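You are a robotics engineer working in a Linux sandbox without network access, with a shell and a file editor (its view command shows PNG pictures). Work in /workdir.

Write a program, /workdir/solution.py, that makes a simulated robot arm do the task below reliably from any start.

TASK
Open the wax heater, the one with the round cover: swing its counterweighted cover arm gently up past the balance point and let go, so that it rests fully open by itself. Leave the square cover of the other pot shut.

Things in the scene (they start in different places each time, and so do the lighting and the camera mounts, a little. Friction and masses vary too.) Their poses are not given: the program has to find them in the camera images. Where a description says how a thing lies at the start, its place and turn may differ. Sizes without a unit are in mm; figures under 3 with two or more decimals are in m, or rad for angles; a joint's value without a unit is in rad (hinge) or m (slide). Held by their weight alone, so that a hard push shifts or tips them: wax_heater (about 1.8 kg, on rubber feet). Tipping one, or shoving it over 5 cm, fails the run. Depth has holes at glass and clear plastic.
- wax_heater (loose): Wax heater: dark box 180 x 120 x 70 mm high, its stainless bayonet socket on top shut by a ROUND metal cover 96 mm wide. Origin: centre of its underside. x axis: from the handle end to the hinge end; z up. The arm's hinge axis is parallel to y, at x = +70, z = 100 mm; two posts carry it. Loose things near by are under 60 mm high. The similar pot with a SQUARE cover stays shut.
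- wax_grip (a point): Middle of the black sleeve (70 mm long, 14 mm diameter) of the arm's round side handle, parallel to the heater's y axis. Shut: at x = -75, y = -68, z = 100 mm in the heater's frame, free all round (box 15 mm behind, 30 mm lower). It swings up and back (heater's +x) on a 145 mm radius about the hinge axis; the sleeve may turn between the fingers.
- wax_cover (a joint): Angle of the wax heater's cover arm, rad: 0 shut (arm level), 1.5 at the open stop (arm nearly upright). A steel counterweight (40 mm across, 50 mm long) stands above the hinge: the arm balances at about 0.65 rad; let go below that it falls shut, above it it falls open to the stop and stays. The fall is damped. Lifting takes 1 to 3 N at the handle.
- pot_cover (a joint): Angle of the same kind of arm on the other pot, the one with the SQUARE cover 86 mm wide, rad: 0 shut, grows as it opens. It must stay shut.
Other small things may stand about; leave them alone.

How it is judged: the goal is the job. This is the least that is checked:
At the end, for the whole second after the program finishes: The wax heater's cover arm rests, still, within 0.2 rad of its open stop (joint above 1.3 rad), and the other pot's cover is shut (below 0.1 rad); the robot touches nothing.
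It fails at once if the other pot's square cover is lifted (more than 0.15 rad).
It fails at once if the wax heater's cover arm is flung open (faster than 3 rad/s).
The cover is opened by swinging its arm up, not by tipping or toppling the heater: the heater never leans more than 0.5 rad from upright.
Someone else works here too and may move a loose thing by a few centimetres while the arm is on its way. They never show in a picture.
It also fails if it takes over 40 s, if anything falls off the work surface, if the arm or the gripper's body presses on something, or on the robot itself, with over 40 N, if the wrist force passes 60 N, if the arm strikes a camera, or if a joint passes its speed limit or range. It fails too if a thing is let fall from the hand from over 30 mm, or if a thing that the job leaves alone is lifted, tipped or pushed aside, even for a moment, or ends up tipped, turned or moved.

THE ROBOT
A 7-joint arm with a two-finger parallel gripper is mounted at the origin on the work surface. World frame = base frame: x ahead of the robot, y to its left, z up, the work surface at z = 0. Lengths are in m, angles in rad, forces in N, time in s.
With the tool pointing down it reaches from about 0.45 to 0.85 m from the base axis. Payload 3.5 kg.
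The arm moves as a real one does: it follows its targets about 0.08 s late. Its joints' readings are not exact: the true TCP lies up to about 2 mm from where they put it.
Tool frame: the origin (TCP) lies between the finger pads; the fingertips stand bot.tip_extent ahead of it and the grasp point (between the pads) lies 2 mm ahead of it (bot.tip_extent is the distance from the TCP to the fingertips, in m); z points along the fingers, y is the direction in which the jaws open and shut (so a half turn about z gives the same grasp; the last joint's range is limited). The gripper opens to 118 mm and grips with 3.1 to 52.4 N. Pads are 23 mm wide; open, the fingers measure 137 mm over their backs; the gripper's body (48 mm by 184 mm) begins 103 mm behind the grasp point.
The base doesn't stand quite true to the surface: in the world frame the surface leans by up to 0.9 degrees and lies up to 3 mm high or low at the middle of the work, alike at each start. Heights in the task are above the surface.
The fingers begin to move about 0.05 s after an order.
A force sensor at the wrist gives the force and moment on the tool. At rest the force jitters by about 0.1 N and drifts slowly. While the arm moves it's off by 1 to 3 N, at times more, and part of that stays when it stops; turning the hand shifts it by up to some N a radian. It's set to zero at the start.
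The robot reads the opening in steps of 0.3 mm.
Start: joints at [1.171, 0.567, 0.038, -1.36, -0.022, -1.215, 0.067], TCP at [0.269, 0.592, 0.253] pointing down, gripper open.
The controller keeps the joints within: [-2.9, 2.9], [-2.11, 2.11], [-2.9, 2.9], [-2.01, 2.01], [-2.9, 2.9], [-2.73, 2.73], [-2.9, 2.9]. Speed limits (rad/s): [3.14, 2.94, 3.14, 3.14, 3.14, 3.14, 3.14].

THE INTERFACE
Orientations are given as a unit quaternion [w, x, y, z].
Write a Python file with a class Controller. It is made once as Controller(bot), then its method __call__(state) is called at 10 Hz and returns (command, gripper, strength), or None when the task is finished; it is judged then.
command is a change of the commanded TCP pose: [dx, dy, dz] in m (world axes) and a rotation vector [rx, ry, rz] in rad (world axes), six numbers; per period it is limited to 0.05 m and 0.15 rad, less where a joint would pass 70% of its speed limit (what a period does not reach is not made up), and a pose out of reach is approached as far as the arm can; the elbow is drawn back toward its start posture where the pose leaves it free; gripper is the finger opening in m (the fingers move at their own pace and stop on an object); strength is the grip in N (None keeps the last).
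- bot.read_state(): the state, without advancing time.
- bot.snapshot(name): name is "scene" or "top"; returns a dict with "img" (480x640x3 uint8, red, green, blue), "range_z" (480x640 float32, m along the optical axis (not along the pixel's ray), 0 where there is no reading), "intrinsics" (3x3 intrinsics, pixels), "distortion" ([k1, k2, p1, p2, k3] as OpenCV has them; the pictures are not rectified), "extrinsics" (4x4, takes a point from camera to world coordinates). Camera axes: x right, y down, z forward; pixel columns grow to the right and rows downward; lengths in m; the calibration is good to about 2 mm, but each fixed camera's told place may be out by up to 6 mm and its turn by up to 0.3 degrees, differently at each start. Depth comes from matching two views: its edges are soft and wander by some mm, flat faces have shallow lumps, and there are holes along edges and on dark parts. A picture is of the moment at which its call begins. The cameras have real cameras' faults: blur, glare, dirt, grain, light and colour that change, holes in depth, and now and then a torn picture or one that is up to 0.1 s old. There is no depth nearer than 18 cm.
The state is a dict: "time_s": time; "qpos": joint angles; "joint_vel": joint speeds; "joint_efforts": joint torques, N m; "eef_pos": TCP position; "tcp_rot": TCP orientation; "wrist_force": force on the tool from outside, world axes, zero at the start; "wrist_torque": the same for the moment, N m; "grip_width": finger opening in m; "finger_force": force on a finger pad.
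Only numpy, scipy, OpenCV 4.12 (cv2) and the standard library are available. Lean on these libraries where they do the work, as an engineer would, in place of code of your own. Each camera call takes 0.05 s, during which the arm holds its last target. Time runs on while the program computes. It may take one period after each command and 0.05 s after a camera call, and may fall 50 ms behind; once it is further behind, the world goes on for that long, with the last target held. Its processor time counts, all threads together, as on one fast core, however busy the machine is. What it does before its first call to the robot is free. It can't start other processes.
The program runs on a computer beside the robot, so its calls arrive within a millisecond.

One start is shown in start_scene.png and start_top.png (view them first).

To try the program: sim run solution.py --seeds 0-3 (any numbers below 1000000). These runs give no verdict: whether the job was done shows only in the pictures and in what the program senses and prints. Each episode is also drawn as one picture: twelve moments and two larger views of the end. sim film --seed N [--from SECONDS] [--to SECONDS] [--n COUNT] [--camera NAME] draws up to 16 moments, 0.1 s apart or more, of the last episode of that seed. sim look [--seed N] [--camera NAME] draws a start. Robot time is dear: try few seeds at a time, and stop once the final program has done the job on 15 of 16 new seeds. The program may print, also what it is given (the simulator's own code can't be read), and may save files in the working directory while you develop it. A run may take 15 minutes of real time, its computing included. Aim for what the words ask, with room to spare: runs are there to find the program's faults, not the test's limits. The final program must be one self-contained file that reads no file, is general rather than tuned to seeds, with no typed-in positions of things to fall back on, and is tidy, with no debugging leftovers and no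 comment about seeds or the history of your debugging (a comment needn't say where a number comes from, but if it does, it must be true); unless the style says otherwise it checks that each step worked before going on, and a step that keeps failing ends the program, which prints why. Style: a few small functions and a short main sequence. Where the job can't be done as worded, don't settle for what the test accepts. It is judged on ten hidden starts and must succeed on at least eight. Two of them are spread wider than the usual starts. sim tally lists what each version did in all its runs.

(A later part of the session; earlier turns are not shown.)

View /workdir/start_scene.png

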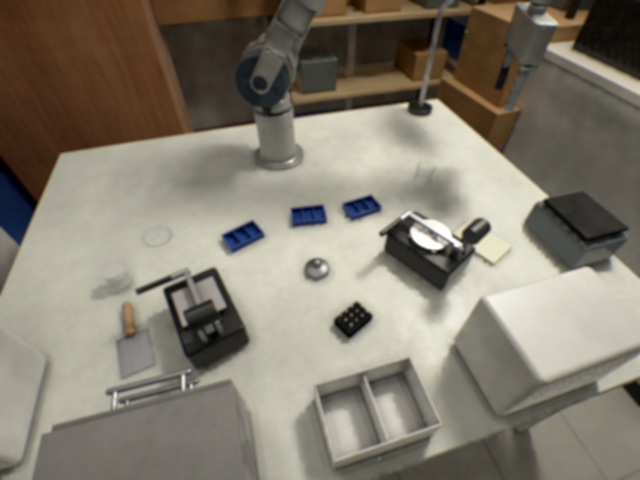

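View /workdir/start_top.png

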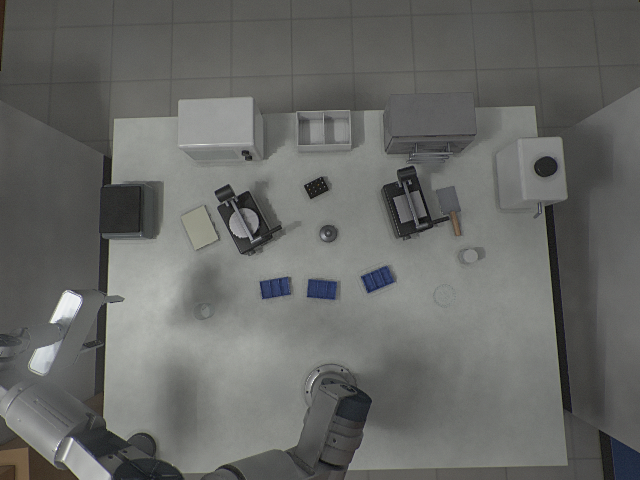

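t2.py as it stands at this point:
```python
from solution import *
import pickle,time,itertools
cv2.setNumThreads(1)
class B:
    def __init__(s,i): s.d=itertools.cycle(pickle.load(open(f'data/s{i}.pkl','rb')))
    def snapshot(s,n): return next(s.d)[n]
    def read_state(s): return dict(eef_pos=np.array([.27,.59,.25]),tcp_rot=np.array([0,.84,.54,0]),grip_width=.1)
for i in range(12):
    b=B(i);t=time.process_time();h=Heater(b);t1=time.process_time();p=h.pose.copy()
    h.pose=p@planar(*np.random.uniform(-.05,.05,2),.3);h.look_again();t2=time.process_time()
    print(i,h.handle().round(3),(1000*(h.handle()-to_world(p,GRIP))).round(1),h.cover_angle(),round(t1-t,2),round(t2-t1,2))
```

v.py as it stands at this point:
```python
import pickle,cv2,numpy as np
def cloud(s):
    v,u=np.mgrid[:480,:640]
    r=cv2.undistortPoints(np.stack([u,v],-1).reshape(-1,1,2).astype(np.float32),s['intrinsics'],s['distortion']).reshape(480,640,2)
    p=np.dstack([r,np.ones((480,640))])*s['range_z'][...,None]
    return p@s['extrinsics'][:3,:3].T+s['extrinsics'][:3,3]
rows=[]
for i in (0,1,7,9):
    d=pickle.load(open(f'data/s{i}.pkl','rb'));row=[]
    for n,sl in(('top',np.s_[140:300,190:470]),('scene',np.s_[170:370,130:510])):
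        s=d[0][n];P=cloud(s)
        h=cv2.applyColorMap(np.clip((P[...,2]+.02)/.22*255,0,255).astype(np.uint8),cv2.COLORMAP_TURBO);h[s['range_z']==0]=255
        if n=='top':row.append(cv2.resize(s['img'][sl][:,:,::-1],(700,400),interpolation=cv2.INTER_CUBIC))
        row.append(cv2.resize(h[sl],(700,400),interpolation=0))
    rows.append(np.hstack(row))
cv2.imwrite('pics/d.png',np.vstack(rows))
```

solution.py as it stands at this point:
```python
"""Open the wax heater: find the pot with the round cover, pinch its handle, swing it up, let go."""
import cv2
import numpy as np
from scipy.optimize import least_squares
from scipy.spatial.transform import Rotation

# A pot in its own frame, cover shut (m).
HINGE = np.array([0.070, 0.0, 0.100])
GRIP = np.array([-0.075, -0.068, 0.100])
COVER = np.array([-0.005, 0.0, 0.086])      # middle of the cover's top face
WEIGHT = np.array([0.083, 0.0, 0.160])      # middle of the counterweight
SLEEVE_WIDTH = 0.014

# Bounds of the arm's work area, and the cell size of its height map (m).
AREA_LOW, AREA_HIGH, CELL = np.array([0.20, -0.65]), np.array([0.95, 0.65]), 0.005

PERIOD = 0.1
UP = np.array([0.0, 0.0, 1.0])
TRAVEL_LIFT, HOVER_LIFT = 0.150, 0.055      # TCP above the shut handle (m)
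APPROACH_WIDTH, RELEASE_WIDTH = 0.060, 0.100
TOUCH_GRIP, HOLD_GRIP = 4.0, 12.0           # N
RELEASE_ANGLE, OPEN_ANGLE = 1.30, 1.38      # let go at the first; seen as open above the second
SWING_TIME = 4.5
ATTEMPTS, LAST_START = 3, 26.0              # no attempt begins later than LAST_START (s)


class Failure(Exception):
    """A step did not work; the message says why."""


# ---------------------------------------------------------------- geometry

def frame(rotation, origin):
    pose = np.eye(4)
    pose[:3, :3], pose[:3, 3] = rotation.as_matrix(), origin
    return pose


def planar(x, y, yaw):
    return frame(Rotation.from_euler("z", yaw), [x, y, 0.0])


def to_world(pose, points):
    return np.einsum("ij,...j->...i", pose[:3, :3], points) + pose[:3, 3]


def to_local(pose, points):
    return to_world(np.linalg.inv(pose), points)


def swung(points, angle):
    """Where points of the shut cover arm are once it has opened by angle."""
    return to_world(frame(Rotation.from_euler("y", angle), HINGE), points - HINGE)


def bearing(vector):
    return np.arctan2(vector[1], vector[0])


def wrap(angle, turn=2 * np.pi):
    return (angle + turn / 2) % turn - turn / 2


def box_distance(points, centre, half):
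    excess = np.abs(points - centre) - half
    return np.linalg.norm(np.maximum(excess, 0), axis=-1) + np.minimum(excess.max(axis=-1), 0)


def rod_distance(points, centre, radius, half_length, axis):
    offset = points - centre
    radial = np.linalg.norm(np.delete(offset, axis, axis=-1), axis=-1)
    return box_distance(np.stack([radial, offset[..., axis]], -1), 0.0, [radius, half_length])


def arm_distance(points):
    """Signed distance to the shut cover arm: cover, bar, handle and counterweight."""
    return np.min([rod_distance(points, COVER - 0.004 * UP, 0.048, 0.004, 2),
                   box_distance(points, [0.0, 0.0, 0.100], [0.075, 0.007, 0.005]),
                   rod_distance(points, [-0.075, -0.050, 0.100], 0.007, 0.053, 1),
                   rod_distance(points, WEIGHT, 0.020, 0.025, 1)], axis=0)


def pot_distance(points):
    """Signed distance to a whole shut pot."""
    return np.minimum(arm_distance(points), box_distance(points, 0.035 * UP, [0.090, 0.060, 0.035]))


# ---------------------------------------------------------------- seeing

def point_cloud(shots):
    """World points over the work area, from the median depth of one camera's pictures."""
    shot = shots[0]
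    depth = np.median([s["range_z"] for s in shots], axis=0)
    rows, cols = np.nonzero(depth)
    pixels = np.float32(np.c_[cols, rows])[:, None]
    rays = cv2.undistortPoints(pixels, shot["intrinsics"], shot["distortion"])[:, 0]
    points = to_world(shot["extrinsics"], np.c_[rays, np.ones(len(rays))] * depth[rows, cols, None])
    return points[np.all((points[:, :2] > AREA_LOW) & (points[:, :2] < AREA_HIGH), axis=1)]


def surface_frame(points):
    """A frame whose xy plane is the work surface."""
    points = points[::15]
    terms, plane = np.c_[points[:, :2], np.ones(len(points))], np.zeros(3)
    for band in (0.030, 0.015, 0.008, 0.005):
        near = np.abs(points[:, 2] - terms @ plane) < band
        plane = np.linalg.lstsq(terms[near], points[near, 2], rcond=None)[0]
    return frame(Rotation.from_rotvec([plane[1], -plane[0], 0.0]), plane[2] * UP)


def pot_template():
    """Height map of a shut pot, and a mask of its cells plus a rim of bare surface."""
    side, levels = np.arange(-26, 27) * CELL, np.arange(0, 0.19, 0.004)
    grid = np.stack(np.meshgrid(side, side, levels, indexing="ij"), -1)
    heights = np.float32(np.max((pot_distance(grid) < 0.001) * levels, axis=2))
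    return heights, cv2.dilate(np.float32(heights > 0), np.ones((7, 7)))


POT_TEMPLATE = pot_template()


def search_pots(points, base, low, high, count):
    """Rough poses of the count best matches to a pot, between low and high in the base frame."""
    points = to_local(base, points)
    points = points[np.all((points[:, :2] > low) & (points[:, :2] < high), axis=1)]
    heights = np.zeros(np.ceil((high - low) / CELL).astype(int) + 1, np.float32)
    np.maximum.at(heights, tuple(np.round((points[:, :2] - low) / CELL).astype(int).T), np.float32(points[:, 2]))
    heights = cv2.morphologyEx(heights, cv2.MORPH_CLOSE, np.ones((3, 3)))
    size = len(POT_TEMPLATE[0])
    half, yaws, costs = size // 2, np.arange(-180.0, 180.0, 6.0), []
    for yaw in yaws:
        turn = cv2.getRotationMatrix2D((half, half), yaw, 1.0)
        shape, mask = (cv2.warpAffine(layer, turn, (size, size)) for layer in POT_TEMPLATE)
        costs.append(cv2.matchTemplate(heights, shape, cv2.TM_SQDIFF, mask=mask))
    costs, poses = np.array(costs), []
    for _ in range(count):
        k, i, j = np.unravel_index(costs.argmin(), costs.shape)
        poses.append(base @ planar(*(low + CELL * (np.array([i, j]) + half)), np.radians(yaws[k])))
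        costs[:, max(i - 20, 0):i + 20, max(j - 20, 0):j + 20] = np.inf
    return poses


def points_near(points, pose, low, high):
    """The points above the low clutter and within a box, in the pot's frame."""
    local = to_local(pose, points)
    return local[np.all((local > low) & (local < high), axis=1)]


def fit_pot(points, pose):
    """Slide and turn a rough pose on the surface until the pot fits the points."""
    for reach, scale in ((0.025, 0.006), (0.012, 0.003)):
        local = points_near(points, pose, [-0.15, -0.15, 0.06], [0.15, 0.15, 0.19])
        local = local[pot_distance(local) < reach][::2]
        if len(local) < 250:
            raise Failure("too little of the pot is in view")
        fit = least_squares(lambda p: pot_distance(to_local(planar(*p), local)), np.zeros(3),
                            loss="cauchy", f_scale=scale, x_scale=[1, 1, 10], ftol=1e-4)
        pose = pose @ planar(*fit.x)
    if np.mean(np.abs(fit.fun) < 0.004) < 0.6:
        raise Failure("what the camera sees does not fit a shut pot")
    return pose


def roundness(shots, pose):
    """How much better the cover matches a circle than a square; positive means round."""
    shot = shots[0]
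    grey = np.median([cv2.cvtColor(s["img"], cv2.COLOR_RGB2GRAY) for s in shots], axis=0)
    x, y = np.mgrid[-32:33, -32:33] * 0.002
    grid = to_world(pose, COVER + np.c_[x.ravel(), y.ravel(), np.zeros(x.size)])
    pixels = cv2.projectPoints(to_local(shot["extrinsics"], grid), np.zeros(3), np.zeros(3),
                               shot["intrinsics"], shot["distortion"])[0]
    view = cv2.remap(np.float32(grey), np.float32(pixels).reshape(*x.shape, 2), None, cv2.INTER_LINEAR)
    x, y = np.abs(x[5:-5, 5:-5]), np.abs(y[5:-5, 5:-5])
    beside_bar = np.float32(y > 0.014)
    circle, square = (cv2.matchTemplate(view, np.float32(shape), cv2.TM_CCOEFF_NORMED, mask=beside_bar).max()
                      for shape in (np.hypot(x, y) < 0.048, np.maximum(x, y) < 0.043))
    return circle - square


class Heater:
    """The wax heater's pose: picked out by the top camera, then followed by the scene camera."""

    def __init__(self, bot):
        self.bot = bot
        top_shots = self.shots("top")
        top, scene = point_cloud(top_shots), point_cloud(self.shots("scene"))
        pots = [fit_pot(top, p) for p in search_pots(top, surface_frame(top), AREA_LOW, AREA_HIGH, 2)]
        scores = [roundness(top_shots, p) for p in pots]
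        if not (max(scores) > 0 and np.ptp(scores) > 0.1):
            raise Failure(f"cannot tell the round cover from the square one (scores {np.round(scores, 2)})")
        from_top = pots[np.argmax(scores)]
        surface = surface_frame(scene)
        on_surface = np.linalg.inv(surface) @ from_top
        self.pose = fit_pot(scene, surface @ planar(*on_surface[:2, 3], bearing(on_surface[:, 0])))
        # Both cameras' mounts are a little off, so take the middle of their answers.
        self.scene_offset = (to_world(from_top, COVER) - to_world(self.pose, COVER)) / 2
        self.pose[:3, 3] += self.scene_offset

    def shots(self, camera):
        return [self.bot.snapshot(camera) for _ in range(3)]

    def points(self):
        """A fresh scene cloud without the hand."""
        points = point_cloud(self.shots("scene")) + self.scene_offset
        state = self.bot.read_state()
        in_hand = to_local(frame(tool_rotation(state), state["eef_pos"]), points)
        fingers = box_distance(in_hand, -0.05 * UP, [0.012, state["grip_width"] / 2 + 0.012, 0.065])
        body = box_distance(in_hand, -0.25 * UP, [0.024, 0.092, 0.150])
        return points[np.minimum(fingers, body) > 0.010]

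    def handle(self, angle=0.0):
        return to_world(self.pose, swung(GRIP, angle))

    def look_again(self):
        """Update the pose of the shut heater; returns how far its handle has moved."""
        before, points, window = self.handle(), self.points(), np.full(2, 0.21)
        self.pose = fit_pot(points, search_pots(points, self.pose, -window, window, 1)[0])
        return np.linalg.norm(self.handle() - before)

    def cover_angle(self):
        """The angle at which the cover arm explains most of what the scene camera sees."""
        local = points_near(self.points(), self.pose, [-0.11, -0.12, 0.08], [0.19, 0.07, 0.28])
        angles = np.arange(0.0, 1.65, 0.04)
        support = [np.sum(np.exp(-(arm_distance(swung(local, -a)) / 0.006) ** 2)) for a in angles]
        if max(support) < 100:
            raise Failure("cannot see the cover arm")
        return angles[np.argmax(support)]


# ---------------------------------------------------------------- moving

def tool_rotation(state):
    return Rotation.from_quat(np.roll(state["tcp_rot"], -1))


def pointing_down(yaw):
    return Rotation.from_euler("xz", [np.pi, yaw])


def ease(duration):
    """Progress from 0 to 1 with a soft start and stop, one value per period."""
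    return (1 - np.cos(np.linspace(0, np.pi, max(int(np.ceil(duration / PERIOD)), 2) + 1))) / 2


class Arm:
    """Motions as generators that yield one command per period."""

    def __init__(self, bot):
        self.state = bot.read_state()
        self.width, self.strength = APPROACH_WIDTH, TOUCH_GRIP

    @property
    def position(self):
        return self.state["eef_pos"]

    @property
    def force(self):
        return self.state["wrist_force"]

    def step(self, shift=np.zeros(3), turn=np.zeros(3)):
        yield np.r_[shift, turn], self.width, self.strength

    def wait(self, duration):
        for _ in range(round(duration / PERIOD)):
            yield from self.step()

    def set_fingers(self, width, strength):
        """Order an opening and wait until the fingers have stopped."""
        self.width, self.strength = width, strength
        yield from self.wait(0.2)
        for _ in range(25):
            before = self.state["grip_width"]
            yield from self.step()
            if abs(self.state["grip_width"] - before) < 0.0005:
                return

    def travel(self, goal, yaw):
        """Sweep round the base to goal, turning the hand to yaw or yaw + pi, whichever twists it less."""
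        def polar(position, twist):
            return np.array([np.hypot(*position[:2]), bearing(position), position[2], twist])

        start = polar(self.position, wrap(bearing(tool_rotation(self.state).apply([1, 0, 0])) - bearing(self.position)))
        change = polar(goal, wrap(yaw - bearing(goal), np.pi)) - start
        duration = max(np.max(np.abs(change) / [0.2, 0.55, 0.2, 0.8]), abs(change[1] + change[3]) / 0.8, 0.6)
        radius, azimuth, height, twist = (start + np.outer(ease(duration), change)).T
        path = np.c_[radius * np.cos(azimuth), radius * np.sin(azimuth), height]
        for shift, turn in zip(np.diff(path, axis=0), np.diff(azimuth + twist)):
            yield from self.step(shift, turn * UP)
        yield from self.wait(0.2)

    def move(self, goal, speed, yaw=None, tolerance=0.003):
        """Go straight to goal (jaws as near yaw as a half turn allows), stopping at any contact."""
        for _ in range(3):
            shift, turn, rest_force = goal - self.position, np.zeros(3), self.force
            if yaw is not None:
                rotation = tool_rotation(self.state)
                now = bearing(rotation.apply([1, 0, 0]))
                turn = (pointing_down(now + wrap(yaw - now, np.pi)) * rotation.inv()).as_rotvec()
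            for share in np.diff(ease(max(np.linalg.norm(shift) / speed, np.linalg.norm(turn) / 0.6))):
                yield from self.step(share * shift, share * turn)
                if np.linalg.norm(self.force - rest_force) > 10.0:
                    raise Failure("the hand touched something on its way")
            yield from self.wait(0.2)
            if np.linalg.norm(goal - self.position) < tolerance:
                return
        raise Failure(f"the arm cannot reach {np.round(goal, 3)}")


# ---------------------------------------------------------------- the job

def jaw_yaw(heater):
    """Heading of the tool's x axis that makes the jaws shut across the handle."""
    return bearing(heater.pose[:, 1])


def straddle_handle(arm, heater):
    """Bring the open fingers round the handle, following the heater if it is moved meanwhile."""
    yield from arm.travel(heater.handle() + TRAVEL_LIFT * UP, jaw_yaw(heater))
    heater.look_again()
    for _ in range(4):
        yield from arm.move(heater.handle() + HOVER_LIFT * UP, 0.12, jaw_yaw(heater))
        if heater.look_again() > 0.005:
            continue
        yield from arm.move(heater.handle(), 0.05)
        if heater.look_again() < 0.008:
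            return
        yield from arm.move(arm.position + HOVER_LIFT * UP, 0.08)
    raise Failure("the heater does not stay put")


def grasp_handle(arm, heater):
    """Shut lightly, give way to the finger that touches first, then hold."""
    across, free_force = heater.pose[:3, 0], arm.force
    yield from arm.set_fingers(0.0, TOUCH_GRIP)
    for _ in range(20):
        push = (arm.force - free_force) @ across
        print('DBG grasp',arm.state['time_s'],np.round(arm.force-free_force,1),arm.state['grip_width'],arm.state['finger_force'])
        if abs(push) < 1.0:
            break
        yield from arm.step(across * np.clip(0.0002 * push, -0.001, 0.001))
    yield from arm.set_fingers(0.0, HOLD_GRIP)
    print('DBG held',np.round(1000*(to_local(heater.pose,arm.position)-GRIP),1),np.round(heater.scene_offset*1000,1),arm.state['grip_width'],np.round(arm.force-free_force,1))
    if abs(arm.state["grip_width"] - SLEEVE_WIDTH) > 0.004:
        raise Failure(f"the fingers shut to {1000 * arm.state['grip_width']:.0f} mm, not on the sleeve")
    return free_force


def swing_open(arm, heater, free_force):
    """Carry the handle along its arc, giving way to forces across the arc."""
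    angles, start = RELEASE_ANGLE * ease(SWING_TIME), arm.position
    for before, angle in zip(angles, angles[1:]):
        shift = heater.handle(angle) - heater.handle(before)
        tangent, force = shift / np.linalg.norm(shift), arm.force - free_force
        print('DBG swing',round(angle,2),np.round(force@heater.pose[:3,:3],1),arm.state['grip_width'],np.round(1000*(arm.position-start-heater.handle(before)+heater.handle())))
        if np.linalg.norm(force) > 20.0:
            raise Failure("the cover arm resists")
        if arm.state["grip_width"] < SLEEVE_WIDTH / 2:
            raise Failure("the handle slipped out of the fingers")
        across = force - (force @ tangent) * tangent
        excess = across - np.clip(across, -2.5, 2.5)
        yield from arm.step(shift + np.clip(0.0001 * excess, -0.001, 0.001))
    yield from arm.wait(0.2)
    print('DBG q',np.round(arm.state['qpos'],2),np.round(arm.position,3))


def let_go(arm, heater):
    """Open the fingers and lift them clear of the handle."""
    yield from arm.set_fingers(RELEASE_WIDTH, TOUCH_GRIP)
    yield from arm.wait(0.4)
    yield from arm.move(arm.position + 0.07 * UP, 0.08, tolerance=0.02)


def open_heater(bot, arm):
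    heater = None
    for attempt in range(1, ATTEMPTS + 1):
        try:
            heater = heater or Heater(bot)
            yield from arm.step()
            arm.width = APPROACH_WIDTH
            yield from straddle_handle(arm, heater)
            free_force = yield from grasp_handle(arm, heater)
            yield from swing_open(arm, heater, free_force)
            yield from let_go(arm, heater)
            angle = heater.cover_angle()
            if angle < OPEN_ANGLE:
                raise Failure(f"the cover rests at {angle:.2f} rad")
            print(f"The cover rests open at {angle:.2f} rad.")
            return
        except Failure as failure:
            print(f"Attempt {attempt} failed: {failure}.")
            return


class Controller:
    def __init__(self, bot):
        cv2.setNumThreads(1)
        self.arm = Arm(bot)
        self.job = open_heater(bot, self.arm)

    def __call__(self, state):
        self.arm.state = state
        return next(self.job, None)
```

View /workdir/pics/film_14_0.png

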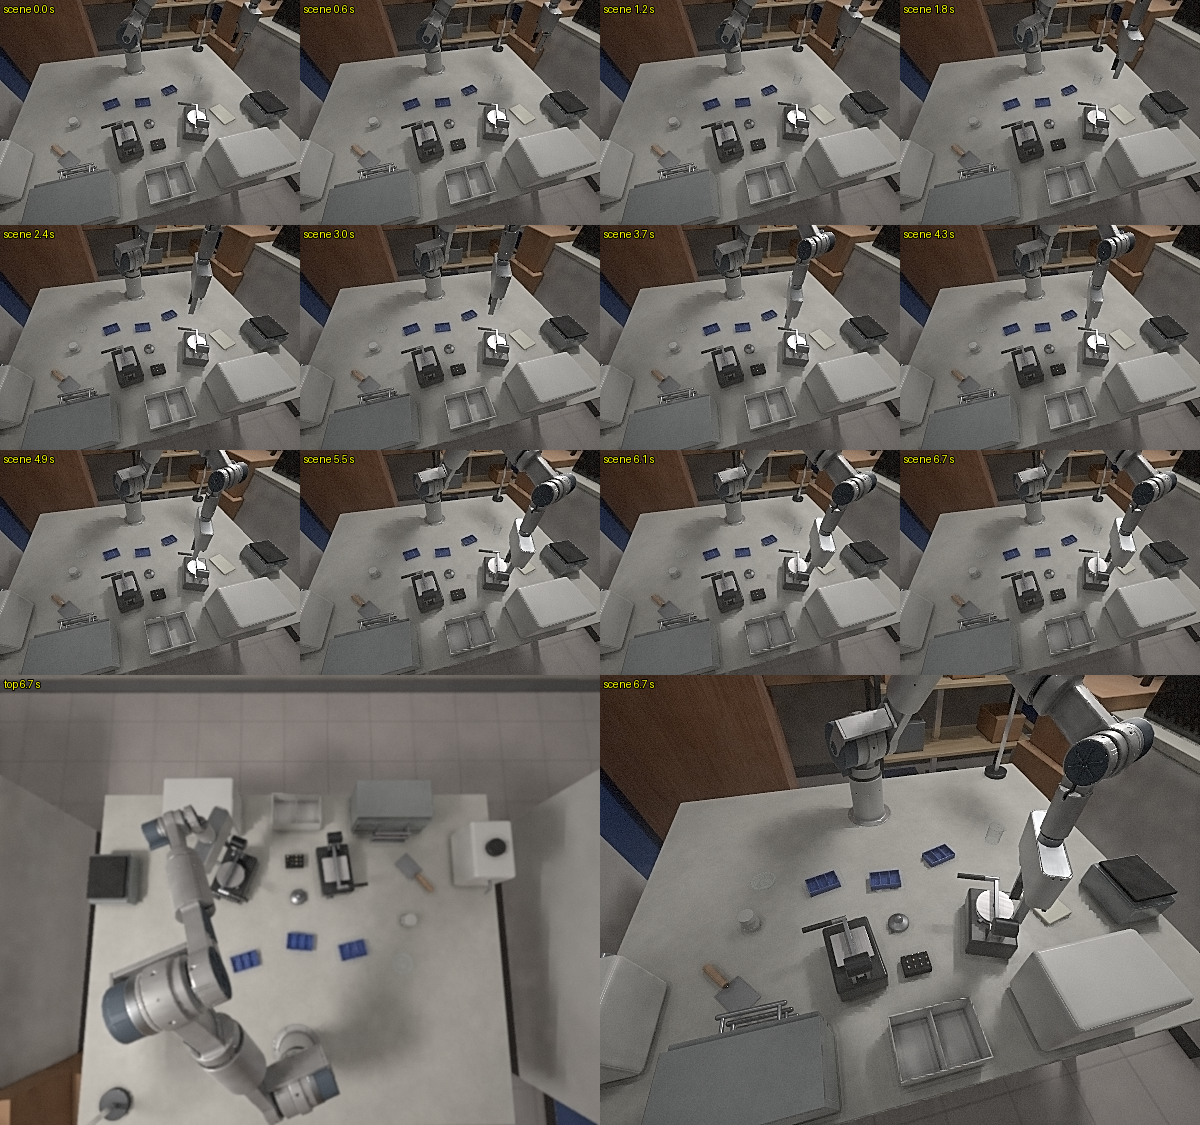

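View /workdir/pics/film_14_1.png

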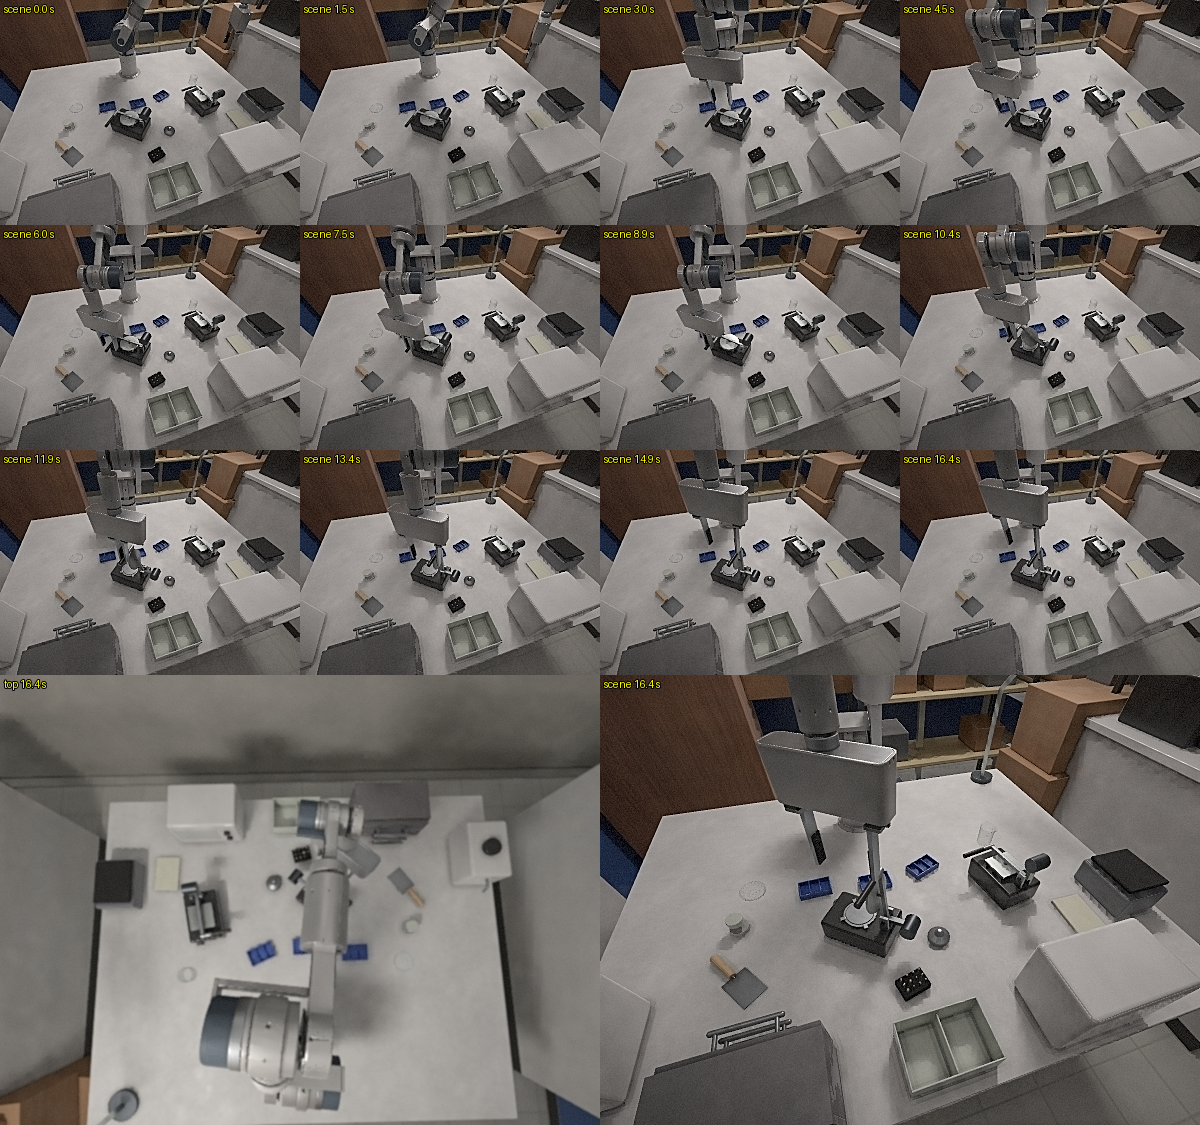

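```bash
cd /workdir; python3 - <<'E'
s=open('solution.py').read()
def rep(a,b):
    global s
    assert a in s,a
    s=s.replace(a,b)
rep('''def search_pots(points, base, low, high, count):
    """Rough poses of the count best matches to a pot, between low and high in the base frame."""
    points = to_local(base, points)
    points = points[np.all((points[:, :2] > low) & (points[:, :2] < high), axis=1)]
''','''def points_within(points, pose, low, high):
    """The points in pose's frame that lie between the corners low and high."""
    local = to_local(pose, points)
    return local[np.all((local > low) & (local < high), axis=1)]


def search_pots(points, base, low, high, max_turn, count):
    """Rough poses of the count best matches to a pot, within bounds (m, degrees) in the base frame."""
    points = points_within(points, base, [*low, 0.0], [*high, POT_HEIGHT])
''')
rep('np.arange(-180.0, 180.0, 6.0)','np.arange(-max_turn, max_turn, 6.0)')
rep('''def points_near(points, pose, low, high):
    """The points above the low clutter and within a box, in the pot's frame."""
    local = to_local(pose, points)
    return local[np.all((local > low) & (local < high), axis=1)]


''','')
s=s.replace('points_near','points_within')
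rep('[0.15, 0.15, 0.19]','[0.15, 0.15, POT_HEIGHT]')
rep('np.arange(0, 0.19, 0.004)','np.arange(0, POT_HEIGHT, 0.004)')
rep('SLEEVE_WIDTH = 0.014\n','SLEEVE_WIDTH = 0.014\nPOT_HEIGHT = 0.190                          # nothing of a shut pot is higher\n')
rep('AREA_HIGH, 2)]','AREA_HIGH, 180, 2)]')
rep('window, window, 1)','window, window, 42, 1)')
rep('''    if np.mean(np.abs(fit.fun) < 0.004) < 0.6:
''','''    local = to_local(planar(*fit.x), local)
    on_weight = np.sum(rod_distance(local, WEIGHT, 0.020, 0.025, 1) < 0.005)
    on_sleeve = np.sum(rod_distance(local, GRIP, 0.007, 0.035, 1) < 0.005)
    print('DBG fit',len(local),np.mean(np.abs(fit.fun) < 0.004).round(2),on_weight,on_sleeve,to_world(pose,GRIP).round(4),np.degrees(bearing(pose[:,0])).round(1))
    if np.mean(np.abs(fit.fun) < 0.004) < 0.6 or on_weight < 15:
''')
rep("        print('DBG swing',","        if round(angle*100)%4==0: print('DBG swing',")
open('solution.py','w').write(s)
E
cat > mk.sh <<'E'
cp solution.py rec.py; cat >> rec.py <<'X'

import pickle,time
class Rec:
    def __init__(s,b): s.b=b; s.log=[]
    def read_state(s): r=s.b.read_state(); s.log.append(('state',r)); return r
    def snapshot(s,n): r=s.b.snapshot(n); s.log.append((n,r)); return r
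C0=Controller
class Controller(C0):
    def __init__(s,b): s.r=Rec(b); C0.__init__(s,s.r)
    def __call__(s,st):
        o=C0.__call__(s,st)
        if o is None:
            f='data/r%d.pkl'%int(s.r.log[1][1]['extrinsics'][0,3]*1e6);pickle.dump(s.r.log,open(f,'wb'));print(f)
        return o
X
E
python3 t2.py | tail -12; sh mk.sh; sim run rec.py --seeds 0,2,9,11 || sim run rec.py --seeds 0
```

```text
DBG fit 2086 0.93 301 102 [ 0.5702 -0.2624  0.104 ] 23.9
9 [ 0.57  -0.262  0.104] [ 0. -0.  0.] 0.0 0.54 0.2
DBG fit 957 0.79 87 32 [0.4763 0.1581 0.0909] -15.0
DBG fit 997 0.77 85 26 [ 0.4025 -0.3758  0.0957] -9.4
DBG fit 1463 0.88 271 62 [0.4739 0.1703 0.1025] -19.7
DBG fit 1463 0.88 271 62 [0.4732 0.1678 0.0965] -19.7
10 [0.473 0.168 0.096] [-0.  0. -0.] 0.0 0.49 0.17
DBG fit 962 0.8 93 39 [0.504  0.0939 0.0965] -31.1
DBG fit 963 0.73 66 32 [ 0.4528 -0.2849  0.1017] -9.6
DBG fit 1684 0.88 278 65 [0.5031 0.094  0.1046] -33.9
DBG fit 1684 0.89 278 61 [0.5015 0.0905 0.1006] -32.2
11 [0.501 0.091 0.101] [-1.6 -5.7  0.1] 0.0 0.5 0.23
seed 0: ran (15.22 s, 0.72 s of it while the program computed)
  peaks (forces smoothed over 0.04 s; joint_speed as a share of its limit): {'wrist_N': 11.1, 'joint_speed': 0.28}
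  printed:
    DBG fit 1004 0.77 93 29 [ 0.5721 -0.2137  0.1089] 5.7
    DBG fit 1013 0.81 102 37 [0.5287 0.1931 0.1051] -20.8
    DBG fit 1666 0.89 300 58 [0.5168 0.1946 0.107 ] -22.4
    DBG fit 1645 0.88 297 61 [0.5223 0.1957 0.1062] -22.6
    DBG fit 1631 0.89 296 44 [0.5224 0.1961 0.1062] -22.8
    DBG fit 1613 0.88 299 20 [0.5224 0.1944 0.1062] -22.0
    DBG grasp 5.9833 [-8.1  1.3  7.3] 0.015756 4.012229740619659
    DBG grasp 6.0833 [-7.2  3.   7.3] 0.015756 3.9819011092185974
    DBG grasp 6.1833 [-6.6  4.8  7.2] 0.014241 3.9953917264938354
    DBG grasp 6.2833 [-2.6  3.4  6.4] 0.013937999999999999 3.994385227560997
    DBG grasp 6.3833 [-0.4  2.3  6.6] 0.013937999999999999 4.000545255839825
    DBG grasp 6.4833 [0.3 1.9 7.3] 0.013937999999999999 4.001516103744507
    DBG held [-3.4  1.  -2.4] [ 5.4  0.6 -0.9] 0.013635 [0.1 2.1 9.4]
    DBG swing 0.0 [-0.7  1.9  9.5] 0.013635 [0. 0. 0.]
    DBG swing 0.04 [-1.2  0.8 -1.7] 0.013635 [ 0.  0. -2.]
    DBG swing 0.08 [ 5.6  2.9 -2.4] 0.013635 [-1.  1. -1.]
    DBG swing 0.12 [ 5.3  3.2 -3.2] 0.013635 [-2.  1. -3.]
    DBG swing 0.32 [-6.2 -2.3 -0.5] 0.013635 [-3.  2. -2.]
    DBG swing 0.72 [-6.1 -2.6  2.5] 0.013635 [-6.  3. -2.]
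    DBG swing 0.76 [-5.1 -1.9  2.5] 0.013635 [-6.  3. -1.]
    DBG swing 1.08 [-4.4 -1.9  3.7] 0.013635 [-5.  2.  3.]
    DBG swing 1.12 [-2.  -0.7  1.7] 0.013635 [-5.  2.  4.]
    DBG swing 1.2 [-1.4 -1.   1.2] 0.013635 [-4.  2.  3.]
    DBG swing 1.24 [-0.7 -0.9  0.3] 0.013635 [-4.  2.  3.]
    DBG q [ 0.3   0.55  0.01 -1.4  -0.   -1.19 -0.87] [0.618 0.159 0.247]
    The cover rests open at 1.56 rad.
    data/r375272.pkl
seed 2: ran (15.24 s, 0.64 s of it while the program computed)
  peaks (forces smoothed over 0.04 s; joint_speed as a share of its limit): {'wrist_N': 21.51, 'joint_speed': 0.38}
  printed:
    DBG fit 973 0.78 94 23 [ 0.4542 -0.1339  0.1101] -9.6
    DBG fit 1043 0.79 99 43 [0.3982 0.2095 0.1066] 3.2
    DBG fit 1308 0.86 207 47 [0.3883 0.2097 0.1028] 2.7
    DBG fit 1325 0.86 211 52 [0.3931 0.21   0.1046] 2.7
    DBG fit 1333 0.87 217 41 [0.3936 0.2101 0.1046] 2.8
    DBG fit 1215 0.85 218 10 [0.3936 0.2106 0.1046] 2.7
    DBG grasp 5.875 [-8.1  0.4  7.5] 0.021816 3.9938606321811676
    DBG grasp 5.975 [-7.8 -2.8  3.8] 0.02121 4.003524631261826
    DBG grasp 6.075 [-7.7 -3.5 -1. ] 0.013937999999999999 6.028208434581757
    DBG grasp 6.175 [ 4.1  1.3 -1. ] 0.013937999999999999 4.030103981494904
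    DBG grasp 6.275 [ 6.7  3.4 -1.2] 0.014241 4.048341773450375
    DBG grasp 6.375 [3.8 2.5 3.4] 0.013937999999999999 4.035488069057465
    DBG grasp 6.475 [-0.6 -0.4  7.9] 0.013937999999999999 4.012238681316376
    DBG held [-2.5 -0.6 -0. ] [4.7 0.2 1.8] 0.013635 [-1.2 -2.8 10.8]
    DBG swing 0.0 [-1.4 -2.8 10.8] 0.013635 [0. 0. 0.]
    DBG swing 0.04 [ 1.3 -1.2 -1.2] 0.013635 [-0.  0. -3.]
    DBG swing 0.08 [-2.8  2.  -2. ] 0.013635 [-0. -0. -4.]
    DBG swing 0.12 [-4.8  0.8 -1.2] 0.013635 [-0. -0. -3.]
    DBG swing 0.32 [-5.2  0.1 -0.5] 0.013635 [-1.  0. -3.]
    DBG swing 0.72 [-5.8 -3.8  2.2] 0.013635 [-5.  1. -3.]
    DBG swing 0.76 [-6.2 -1.9  2.9] 0.013635 [-5.  1. -3.]
    DBG swing 1.08 [-1.4  2.   1.9] 0.013635 [-4.  1.  3.]
    DBG swing 1.12 [-1.3  2.9  0.7] 0.013937999999999999 [-4.  1.  3.]
    DBG swing 1.2 [-4.5  3.4  7.7] 0.013635 [-4.  0.  3.]
    DBG swing 1.24 [-1.4  4.1  2.6] 0.013937999999999999 [-4.  0.  4.]
    DBG q [ 0.63  0.44 -0.23 -1.62  0.11 -1.1  -1.24] [0.497 0.217 0.247]
    The cover rests open at 1.52 rad.
    data/r369432.pkl
seed 9: ran (16.75 s, 0.95 s of it while the program computed)
  peaks (forces smoothed over 0.04 s; joint_speed as a share of its limit): {'wrist_N': 9.75, 'joint_speed': 0.21}
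  printed:
    DBG fit 966 0.8 90 26 [ 0.5791 -0.2636  0.1031] 24.2
    DBG fit 974 0.78 87 35 [0.4685 0.0299 0.1005] -9.6
    DBG fit 2025 0.93 288 104 [ 0.5634 -0.2609  0.1054] 24.0
    DBG fit 2144 0.92 344 88 [ 0.5715 -0.2626  0.104 ] 24.0
    DBG fit 2011 0.93 311 60 [ 0.5707 -0.2619  0.104 ] 23.7
    DBG fit 1977 0.92 328 22 [ 0.5721 -0.263   0.104 ] 24.3
    DBG grasp 7.6 [-3.7 -2.3 -1.2] 0.013937999999999999 4.01788305491209
    DBG grasp 7.7 [-2.9 -3.  -1.2] 0.013937999999999999 4.020172320306301
    DBG grasp 7.8 [-2.2 -2.3 -1.5] 0.013937999999999999 4.018378704786301
    DBG grasp 7.9 [-1.1 -2.1 -1.5] 0.013937999999999999 4.016068987548351
    DBG grasp 8.0 [ 0.  -2.  -1.5] 0.013937999999999999 4.013085812330246
    DBG held [-2.3  1.3  2.1] [ 7.7 -1.3 -1.4] 0.013635 [ 2.4 -2.  -2. ]
    DBG swing 0.0 [ 1.4 -2.8 -2. ] 0.013635 [0. 0. 0.]
    DBG swing 0.04 [ 1.3  0.3 -2.7] 0.013635 [-0. -0. -2.]
    DBG swing 0.08 [ 3.9 -1.6 -2.7] 0.013635 [-1.  0. -3.]
    DBG swing 0.12 [ 1.3 -0.3 -3.2] 0.013635 [-3.  1. -4.]
    DBG swing 0.32 [-2.4  3.6 -1.7] 0.013635 [-2. -0. -4.]
    DBG swing 0.72 [-2.5  2.8 -0.5] 0.013635 [-4. -2. -3.]
    DBG swing 0.76 [-4.7  1.8  0.9] 0.013635 [-5. -2. -3.]
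    DBG swing 1.08 [-5.2 -1.7  6.2] 0.013635 [-5. -2.  1.]
    DBG swing 1.12 [-4.3 -2.1  3.8] 0.013635 [-4. -1.  2.]
    DBG swing 1.2 [-2.9 -3.2  4.8] 0.013635 [-4. -0.  2.]
    DBG swing 1.24 [-1.5 -3.2  2.2] 0.013635 [-3.  0.  2.]
    DBG q [-0.3   0.66  0.05 -1.2  -0.04 -1.28  0.9 ] [ 0.666 -0.217  0.248]
    The cover rests open at 1.52 rad.
    data/r368363.pkl
seed 11: ran (15.41 s, 0.71 s of it while the program computed)
  peaks (forces smoothed over 0.04 s; joint_speed as a share of its limit): {'wrist_N': 10.38, 'joint_speed': 0.25}
  printed:
    DBG fit 955 0.8 87 38 [0.5037 0.0922 0.0965] -30.4
    DBG fit 977 0.73 80 29 [ 0.4538 -0.2881  0.1018] -8.1
    DBG fit 1677 0.89 272 61 [0.5017 0.089  0.1047] -32.2
    DBG fit 1735 0.88 293 63 [0.5025 0.0916 0.1005] -32.2
    DBG fit 1638 0.89 268 34 [0.5034 0.0885 0.1006] -29.9
    DBG fit 1606 0.89 249 12 [0.5024 0.0893 0.1006] -31.2
    DBG grasp 6.4 [-4.9  1.4  7. ] 0.013937999999999999 4.004772249609232
    DBG grasp 6.5 [-5.   1.4  7. ] 0.013937999999999999 4.004537779837847
    DBG grasp 6.6 [-1.1  2.2  7.2] 0.013937999999999999 3.9991602301597595
    DBG grasp 6.7 [0.2 2.  6.9] 0.013937999999999999 4.001016765832901
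    DBG held [ 0.2 -0.4 -1.3] [ 0.6  3.1 -4.2] 0.013635 [0.2 2.3 9.5]
    DBG swing 0.0 [-1.   1.9  9.6] 0.013635 [0. 0. 0.]
    DBG swing 0.04 [ 0.1  2.6 -1.5] 0.013635 [-0.  0. -3.]
    DBG swing 0.08 [ 5.   3.4 -2.4] 0.013635 [-1.  0. -4.]
    DBG swing 0.12 [ 4.8  1.2 -2.3] 0.013635 [-3.  1. -5.]
    DBG swing 0.32 [-2.2 -4.8 -1.8] 0.013635 [-3.  2. -3.]
    DBG swing 0.72 [-6.   1.4  2.1] 0.013635 [-5.  3. -2.]
    DBG swing 0.76 [-5.7  1.2  2.1] 0.013635 [-5.  3. -2.]
    DBG swing 1.08 [-3.9  0.   4.2] 0.013635 [-5.  3.  3.]
    DBG swing 1.12 [-5.3 -0.4  8.5] 0.013635 [-5.  3.  3.]
    DBG swing 1.2 [-2.   1.   3.9] 0.013635 [-4.  2.  4.]
    DBG swing 1.24 [-2.2  1.2  3.7] 0.013635 [-4.  2.  4.]
    DBG q [ 0.15  0.49 -0.05 -1.53  0.03 -1.13 -0.92] [0.592 0.036 0.243]
    The cover rests open at 1.48 rad.
    data/r365012.pkl
seed 0 drawn, picture: /workdir/pics/film_18_0.png
seed 2 drawn, picture: /workdir/pics/film_18_2.png
seed 9 drawn, picture: /workdir/pics/film_18_9.png
seed 11 drawn, picture: /workdir/pics/film_18_11.png
4 run
```

```bash
cd /workdir; sim film --seed 2 --from 5.2 --to 13.5 --n 6 --camera scene; cat > v.py <<'E'
import pickle,cv2,numpy as np
from solution import *
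o=[]
for f in ('r369432','r375272','r368363','r365012'):
    L=pickle.load(open(f'data/{f}.pkl','rb'));r=[]
    for k in(-5,-1):
        st=L[k][1];s=L[k-1][1]
        u,v=cv2.projectPoints(to_local(s['extrinsics'],st['eef_pos'][None]),np.zeros(3),np.zeros(3),s['intrinsics'],s['distortion'])[0][0,0]
        r.append(cv2.resize(cv2.getRectSubPix(s['img'][:,:,::-1].copy(),(180,180),(u,v+(50 if k==-1 else 0))),(480,480),interpolation=cv2.INTER_CUBIC))
    o.append(np.vstack(r))
cv2.imwrite('pics/d.png',np.hstack(o))
E
python3 v.py
```

View /workdir/pics/d.png

```text
picture: /workdir/pics/part_0_2.png
```

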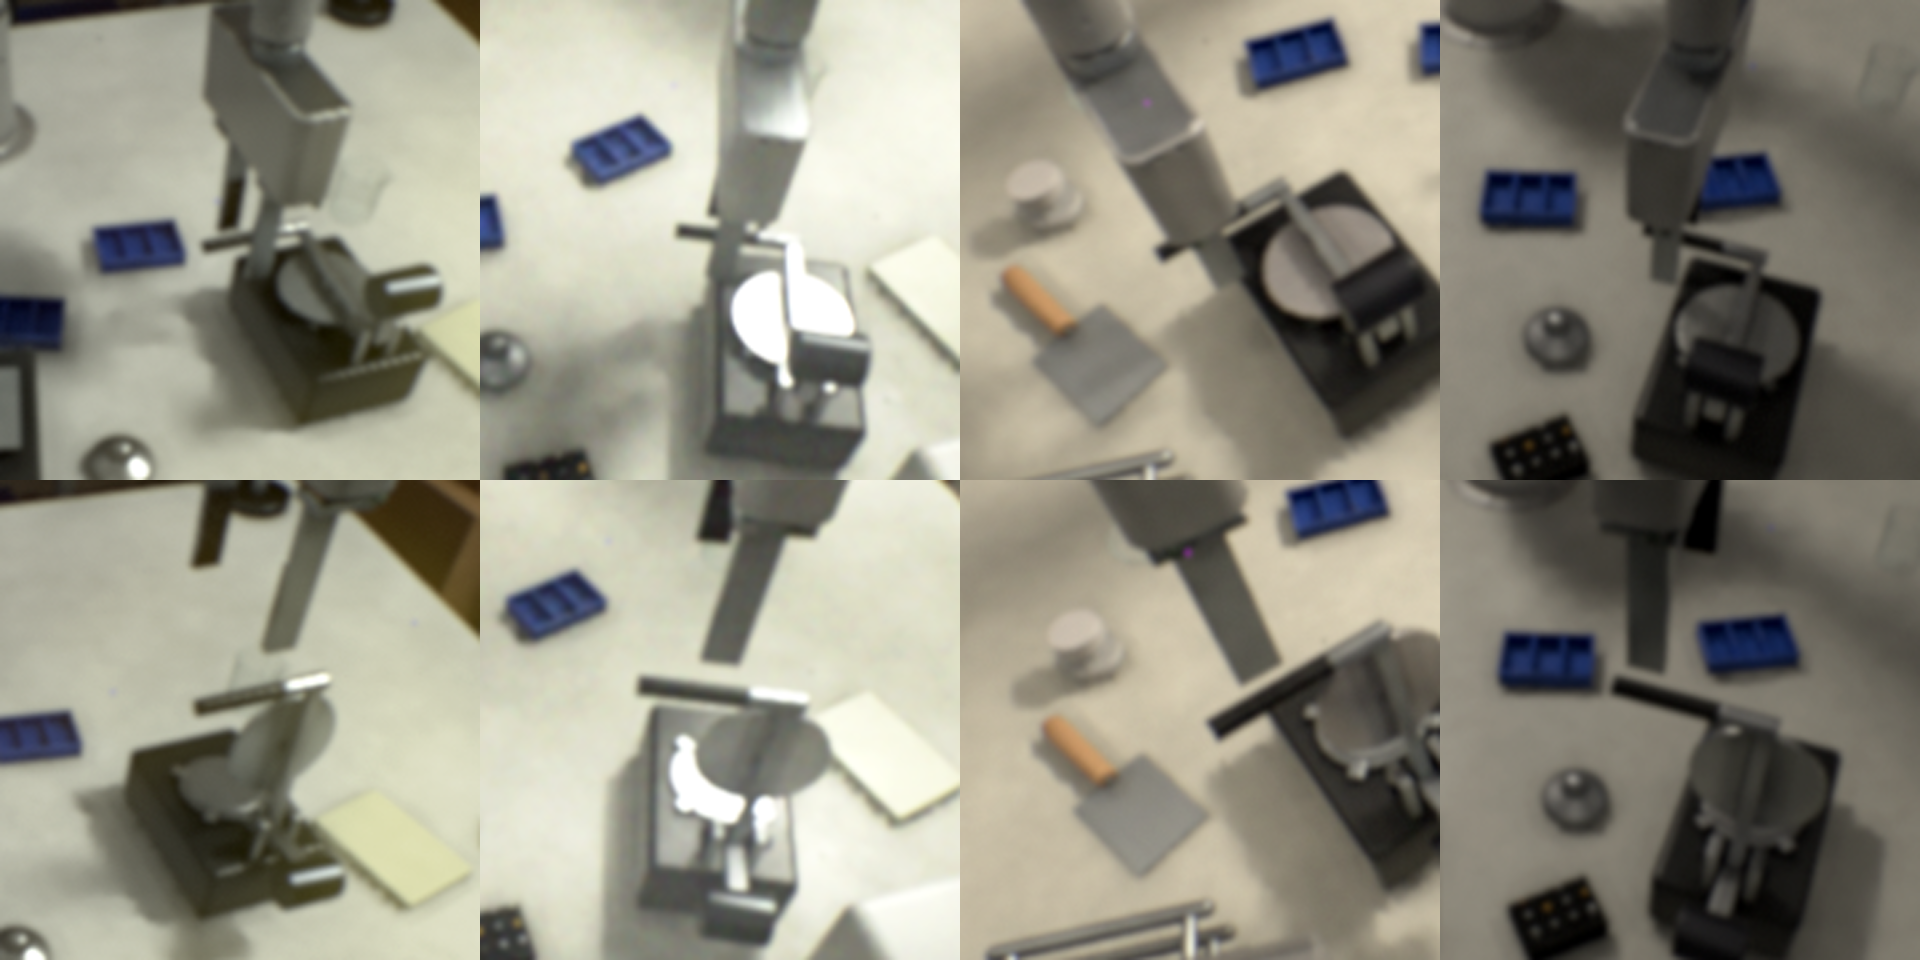

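```bash
cd /workdir; python3 - <<'E'
s=open('solution.py').read()
def rep(a,b):
    global s
    assert a in s,a
    s=s.replace(a,b)
def between(a,b,new):
    global s
    i=s.index(a);j=s.index(b,i);s=s[:i]+new+s[j:]
between("    local = to_local(planar(*fit.x), local)","        raise Failure(\"what",'''    on_weight = np.sum(rod_distance(to_local(planar(*fit.x), local), WEIGHT, 0.020, 0.025, 1) < 0.005)
    if np.mean(np.abs(fit.fun) < 0.004) < 0.6 or on_weight < 15:
''')
rep('''        return np.linalg.norm(self.handle() - before)
''','''        moved = np.linalg.norm(self.handle() - before)
        if moved > 0.010:
            print(f"The heater's handle has moved by {1000 * moved:.0f} mm.")
        return moved
''')
rep('''                if np.linalg.norm(self.force - rest_force) > 10.0:
''','''                if (rest_force - self.force) @ shift > CONTACT_FORCE * np.linalg.norm(shift):
''')
rep("stopping at any contact","stopping if something is in the way")
rep("TOUCH_GRIP, HOLD_GRIP = 4.0, 12.0           # N\n","TOUCH_GRIP, HOLD_GRIP = 4.0, 12.0           # N\nCONTACT_FORCE, JAM_FORCE = 8.0, 25.0        # stop a free move, stop the swing (N)\n")
rep("0.060, 0.100\n","0.070, 0.100\n")
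rep("arm.move(heater.handle(), 0.05)","arm.move(heater.handle(), 0.035)")
between("def grasp_handle","class Controller",'''def give_way(force, ignored):
    """A small step along force, for the part of it above the ignored size (N)."""
    size = np.linalg.norm(force)
    return force / size * min(0.00012 * (size - ignored), 0.001) if size > ignored else np.zeros(3)


def grasp_handle(arm, free_force):
    """Shut slowly and lightly, giving way to the finger that touches first; then hold."""
    yield from arm.set_fingers(0.036, TOUCH_GRIP)
    for width in np.arange(0.034, 0.0, -0.002):
        arm.width = width
        yield from arm.step(give_way(arm.force - free_force, 1.0))
    yield from arm.set_fingers(0.0, HOLD_GRIP)
    print('DBG held',round(arm.state['time_s'],1),arm.state['grip_width'],np.round(arm.force-free_force,1))
    if abs(arm.state["grip_width"] - SLEEVE_WIDTH) > 0.004:
        raise Failure(f"the fingers shut to {1000 * arm.state['grip_width']:.0f} mm, not on the sleeve")


def swing_open(arm, heater, free_force):
    """Carry the handle along its arc, giving way to forces across it; lower it again if it jams."""
    path, done = [heater.handle(angle) for angle in RELEASE_ANGLE * ease(SWING_TIME)], []
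    for shift in np.diff(path, axis=0):
        tangent, force = shift / np.linalg.norm(shift), arm.force - free_force
        if arm.state["grip_width"] < SLEEVE_WIDTH / 2:
            raise Failure("the handle slipped out of the fingers")
        if np.linalg.norm(force) > JAM_FORCE:
            for step in reversed(done):
                yield from arm.step(-step)
            raise Failure("the cover arm jams")
        done.append(shift + give_way(force - (force @ tangent) * tangent, 2.5))
        yield from arm.step(done[-1])
    yield from arm.wait(0.2)


def let_go(arm):
    """Open the fingers if they are shut, and lift them clear of the handle."""
    if arm.width < SLEEVE_WIDTH:
        yield from arm.set_fingers(RELEASE_WIDTH, TOUCH_GRIP)
        yield from arm.wait(0.4)
    yield from arm.move(arm.position + 0.08 * UP, 0.08, tolerance=0.025)


def find_heater(bot, arm):
    for _ in range(ATTEMPTS):
        try:
            return Heater(bot)
        except Failure as failure:
            print(f"Looking failed: {failure}.")
            yield from arm.wait(0.3)
    raise Failure("the heater was not found")


def open_heater(bot, arm):
    """The main sequence."""
    heater = yield from find_heater(bot, arm)
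    for _ in range(ATTEMPTS):
        try:
            yield from straddle_handle(arm, heater)
            free_force = arm.force
            yield from grasp_handle(arm, free_force)
            print('DBG off',np.round(1000*(to_local(heater.pose,arm.position)-GRIP),1),heater.handle().round(3))
            yield from swing_open(arm, heater, free_force)
        except Failure as failure:
            print(f"Attempt failed: {failure}.")
        yield from let_go(arm)
        angle = heater.cover_angle()
        print(f"The cover rests at {angle:.2f} rad.")
        if angle > OPEN_ANGLE:
            return
        if arm.state["time_s"] > LAST_START:
            break
    raise Failure("the cover is not open")


''')
rep('''        return next(self.job, None)
''','''        try:
            return next(self.job, None)
        except Failure as failure:
            print(f"Giving up: {failure}.")
            return None
''')
rep('''    yield from arm.travel(heater''','''    arm.width = APPROACH_WIDTH
    yield from arm.travel(heater''')
rep("ATTEMPTS, LAST_START = 3, 26.0","ATTEMPTS, LAST_START = 3, 23.0")
open('solution.py','w').write(s)
E
sh mk.sh; sim run rec.py --seeds 2,12-16
```

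```text
seed 2: ran (17.06 s, 0.66 s of it while the program computed)
  peaks (forces smoothed over 0.04 s; joint_speed as a share of its limit): {'wrist_N': 17.57, 'joint_speed': 0.38}
  printed:
    DBG held 8.4 0.013635 [-0.6 -0.3  8.3]
    DBG off [-3.9  0.2  0.3] [0.394 0.21  0.105]
    The cover rests at 1.52 rad.
    data/r369432.pkl
seed 12: ran (18.72 s, 0.62 s of it while the program computed)
  peaks (forces smoothed over 0.04 s; joint_speed as a share of its limit): {'wrist_N': 7.86, 'joint_speed': 0.19}
  printed:
    DBG held 10.2 0.013635 [-2.1 -1.  -0.3]
    DBG off [-5.1  6.6  0.7] [ 0.549 -0.261  0.1  ]
    The cover rests at 1.48 rad.
    data/r377481.pkl
seed 13: ran (19.4 s, 0.7 s of it while the program computed)
  peaks (forces smoothed over 0.04 s; joint_speed as a share of its limit): {'wrist_N': 7.62, 'joint_speed': 0.16}
  printed:
    DBG held 10.7 0.013635 [-2.8 -4.1 -1. ]
    DBG off [-1.9 -1.3  0.2] [ 0.329 -0.27   0.11 ]
    The cover rests at 1.48 rad.
    data/r392302.pkl
seed 14: ran (18.95 s, 0.95 s of it while the program computed)
  peaks (forces smoothed over 0.04 s; joint_speed as a share of its limit): {'wrist_N': 10.16, 'joint_speed': 0.22}
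  printed:
    DBG held 10.3 0.013635 [-1.2 -0.9 -0.5]
    DBG off [-0.5 -0.9  1.6] [ 0.54  -0.3    0.104]
    The cover rests at 1.52 rad.
    data/r389086.pkl
seed 15: ran (16.82 s, 0.62 s of it while the program computed)
  peaks (forces smoothed over 0.04 s; joint_speed as a share of its limit): {'wrist_N': 9.06, 'joint_speed': 0.25}
  printed:
    DBG held 8.2 0.013635 [0.7 1.  3.5]
    DBG off [-0.9  0.7  0.1] [0.454 0.222 0.101]
    The cover rests at 1.48 rad.
    data/r365421.pkl
seed 16: ran (19.37 s, 0.97 s of it while the program computed)
  peaks (forces smoothed over 0.04 s; joint_speed as a share of its limit): {'wrist_N': 7.82, 'joint_speed': 0.17}
  printed:
    DBG held 10.7 0.013635 [-0.4  1.   0. ]
    DBG off [-2.7 -3.   0.2] [ 0.469 -0.235  0.107]
    The cover rests at 1.52 rad.
    data/r368886.pkl
seed 2 drawn, picture: /workdir/pics/film_24_2.png
seed 12 drawn, picture: /workdir/pics/film_24_12.png
seed 13 drawn, picture: /workdir/pics/film_24_13.png
seed 14 drawn, picture: /workdir/pics/film_24_14.png
seed 15 drawn, picture: /workdir/pics/film_24_15.png
seed 16 drawn, picture: /workdir/pics/film_24_16.png
6 run
```

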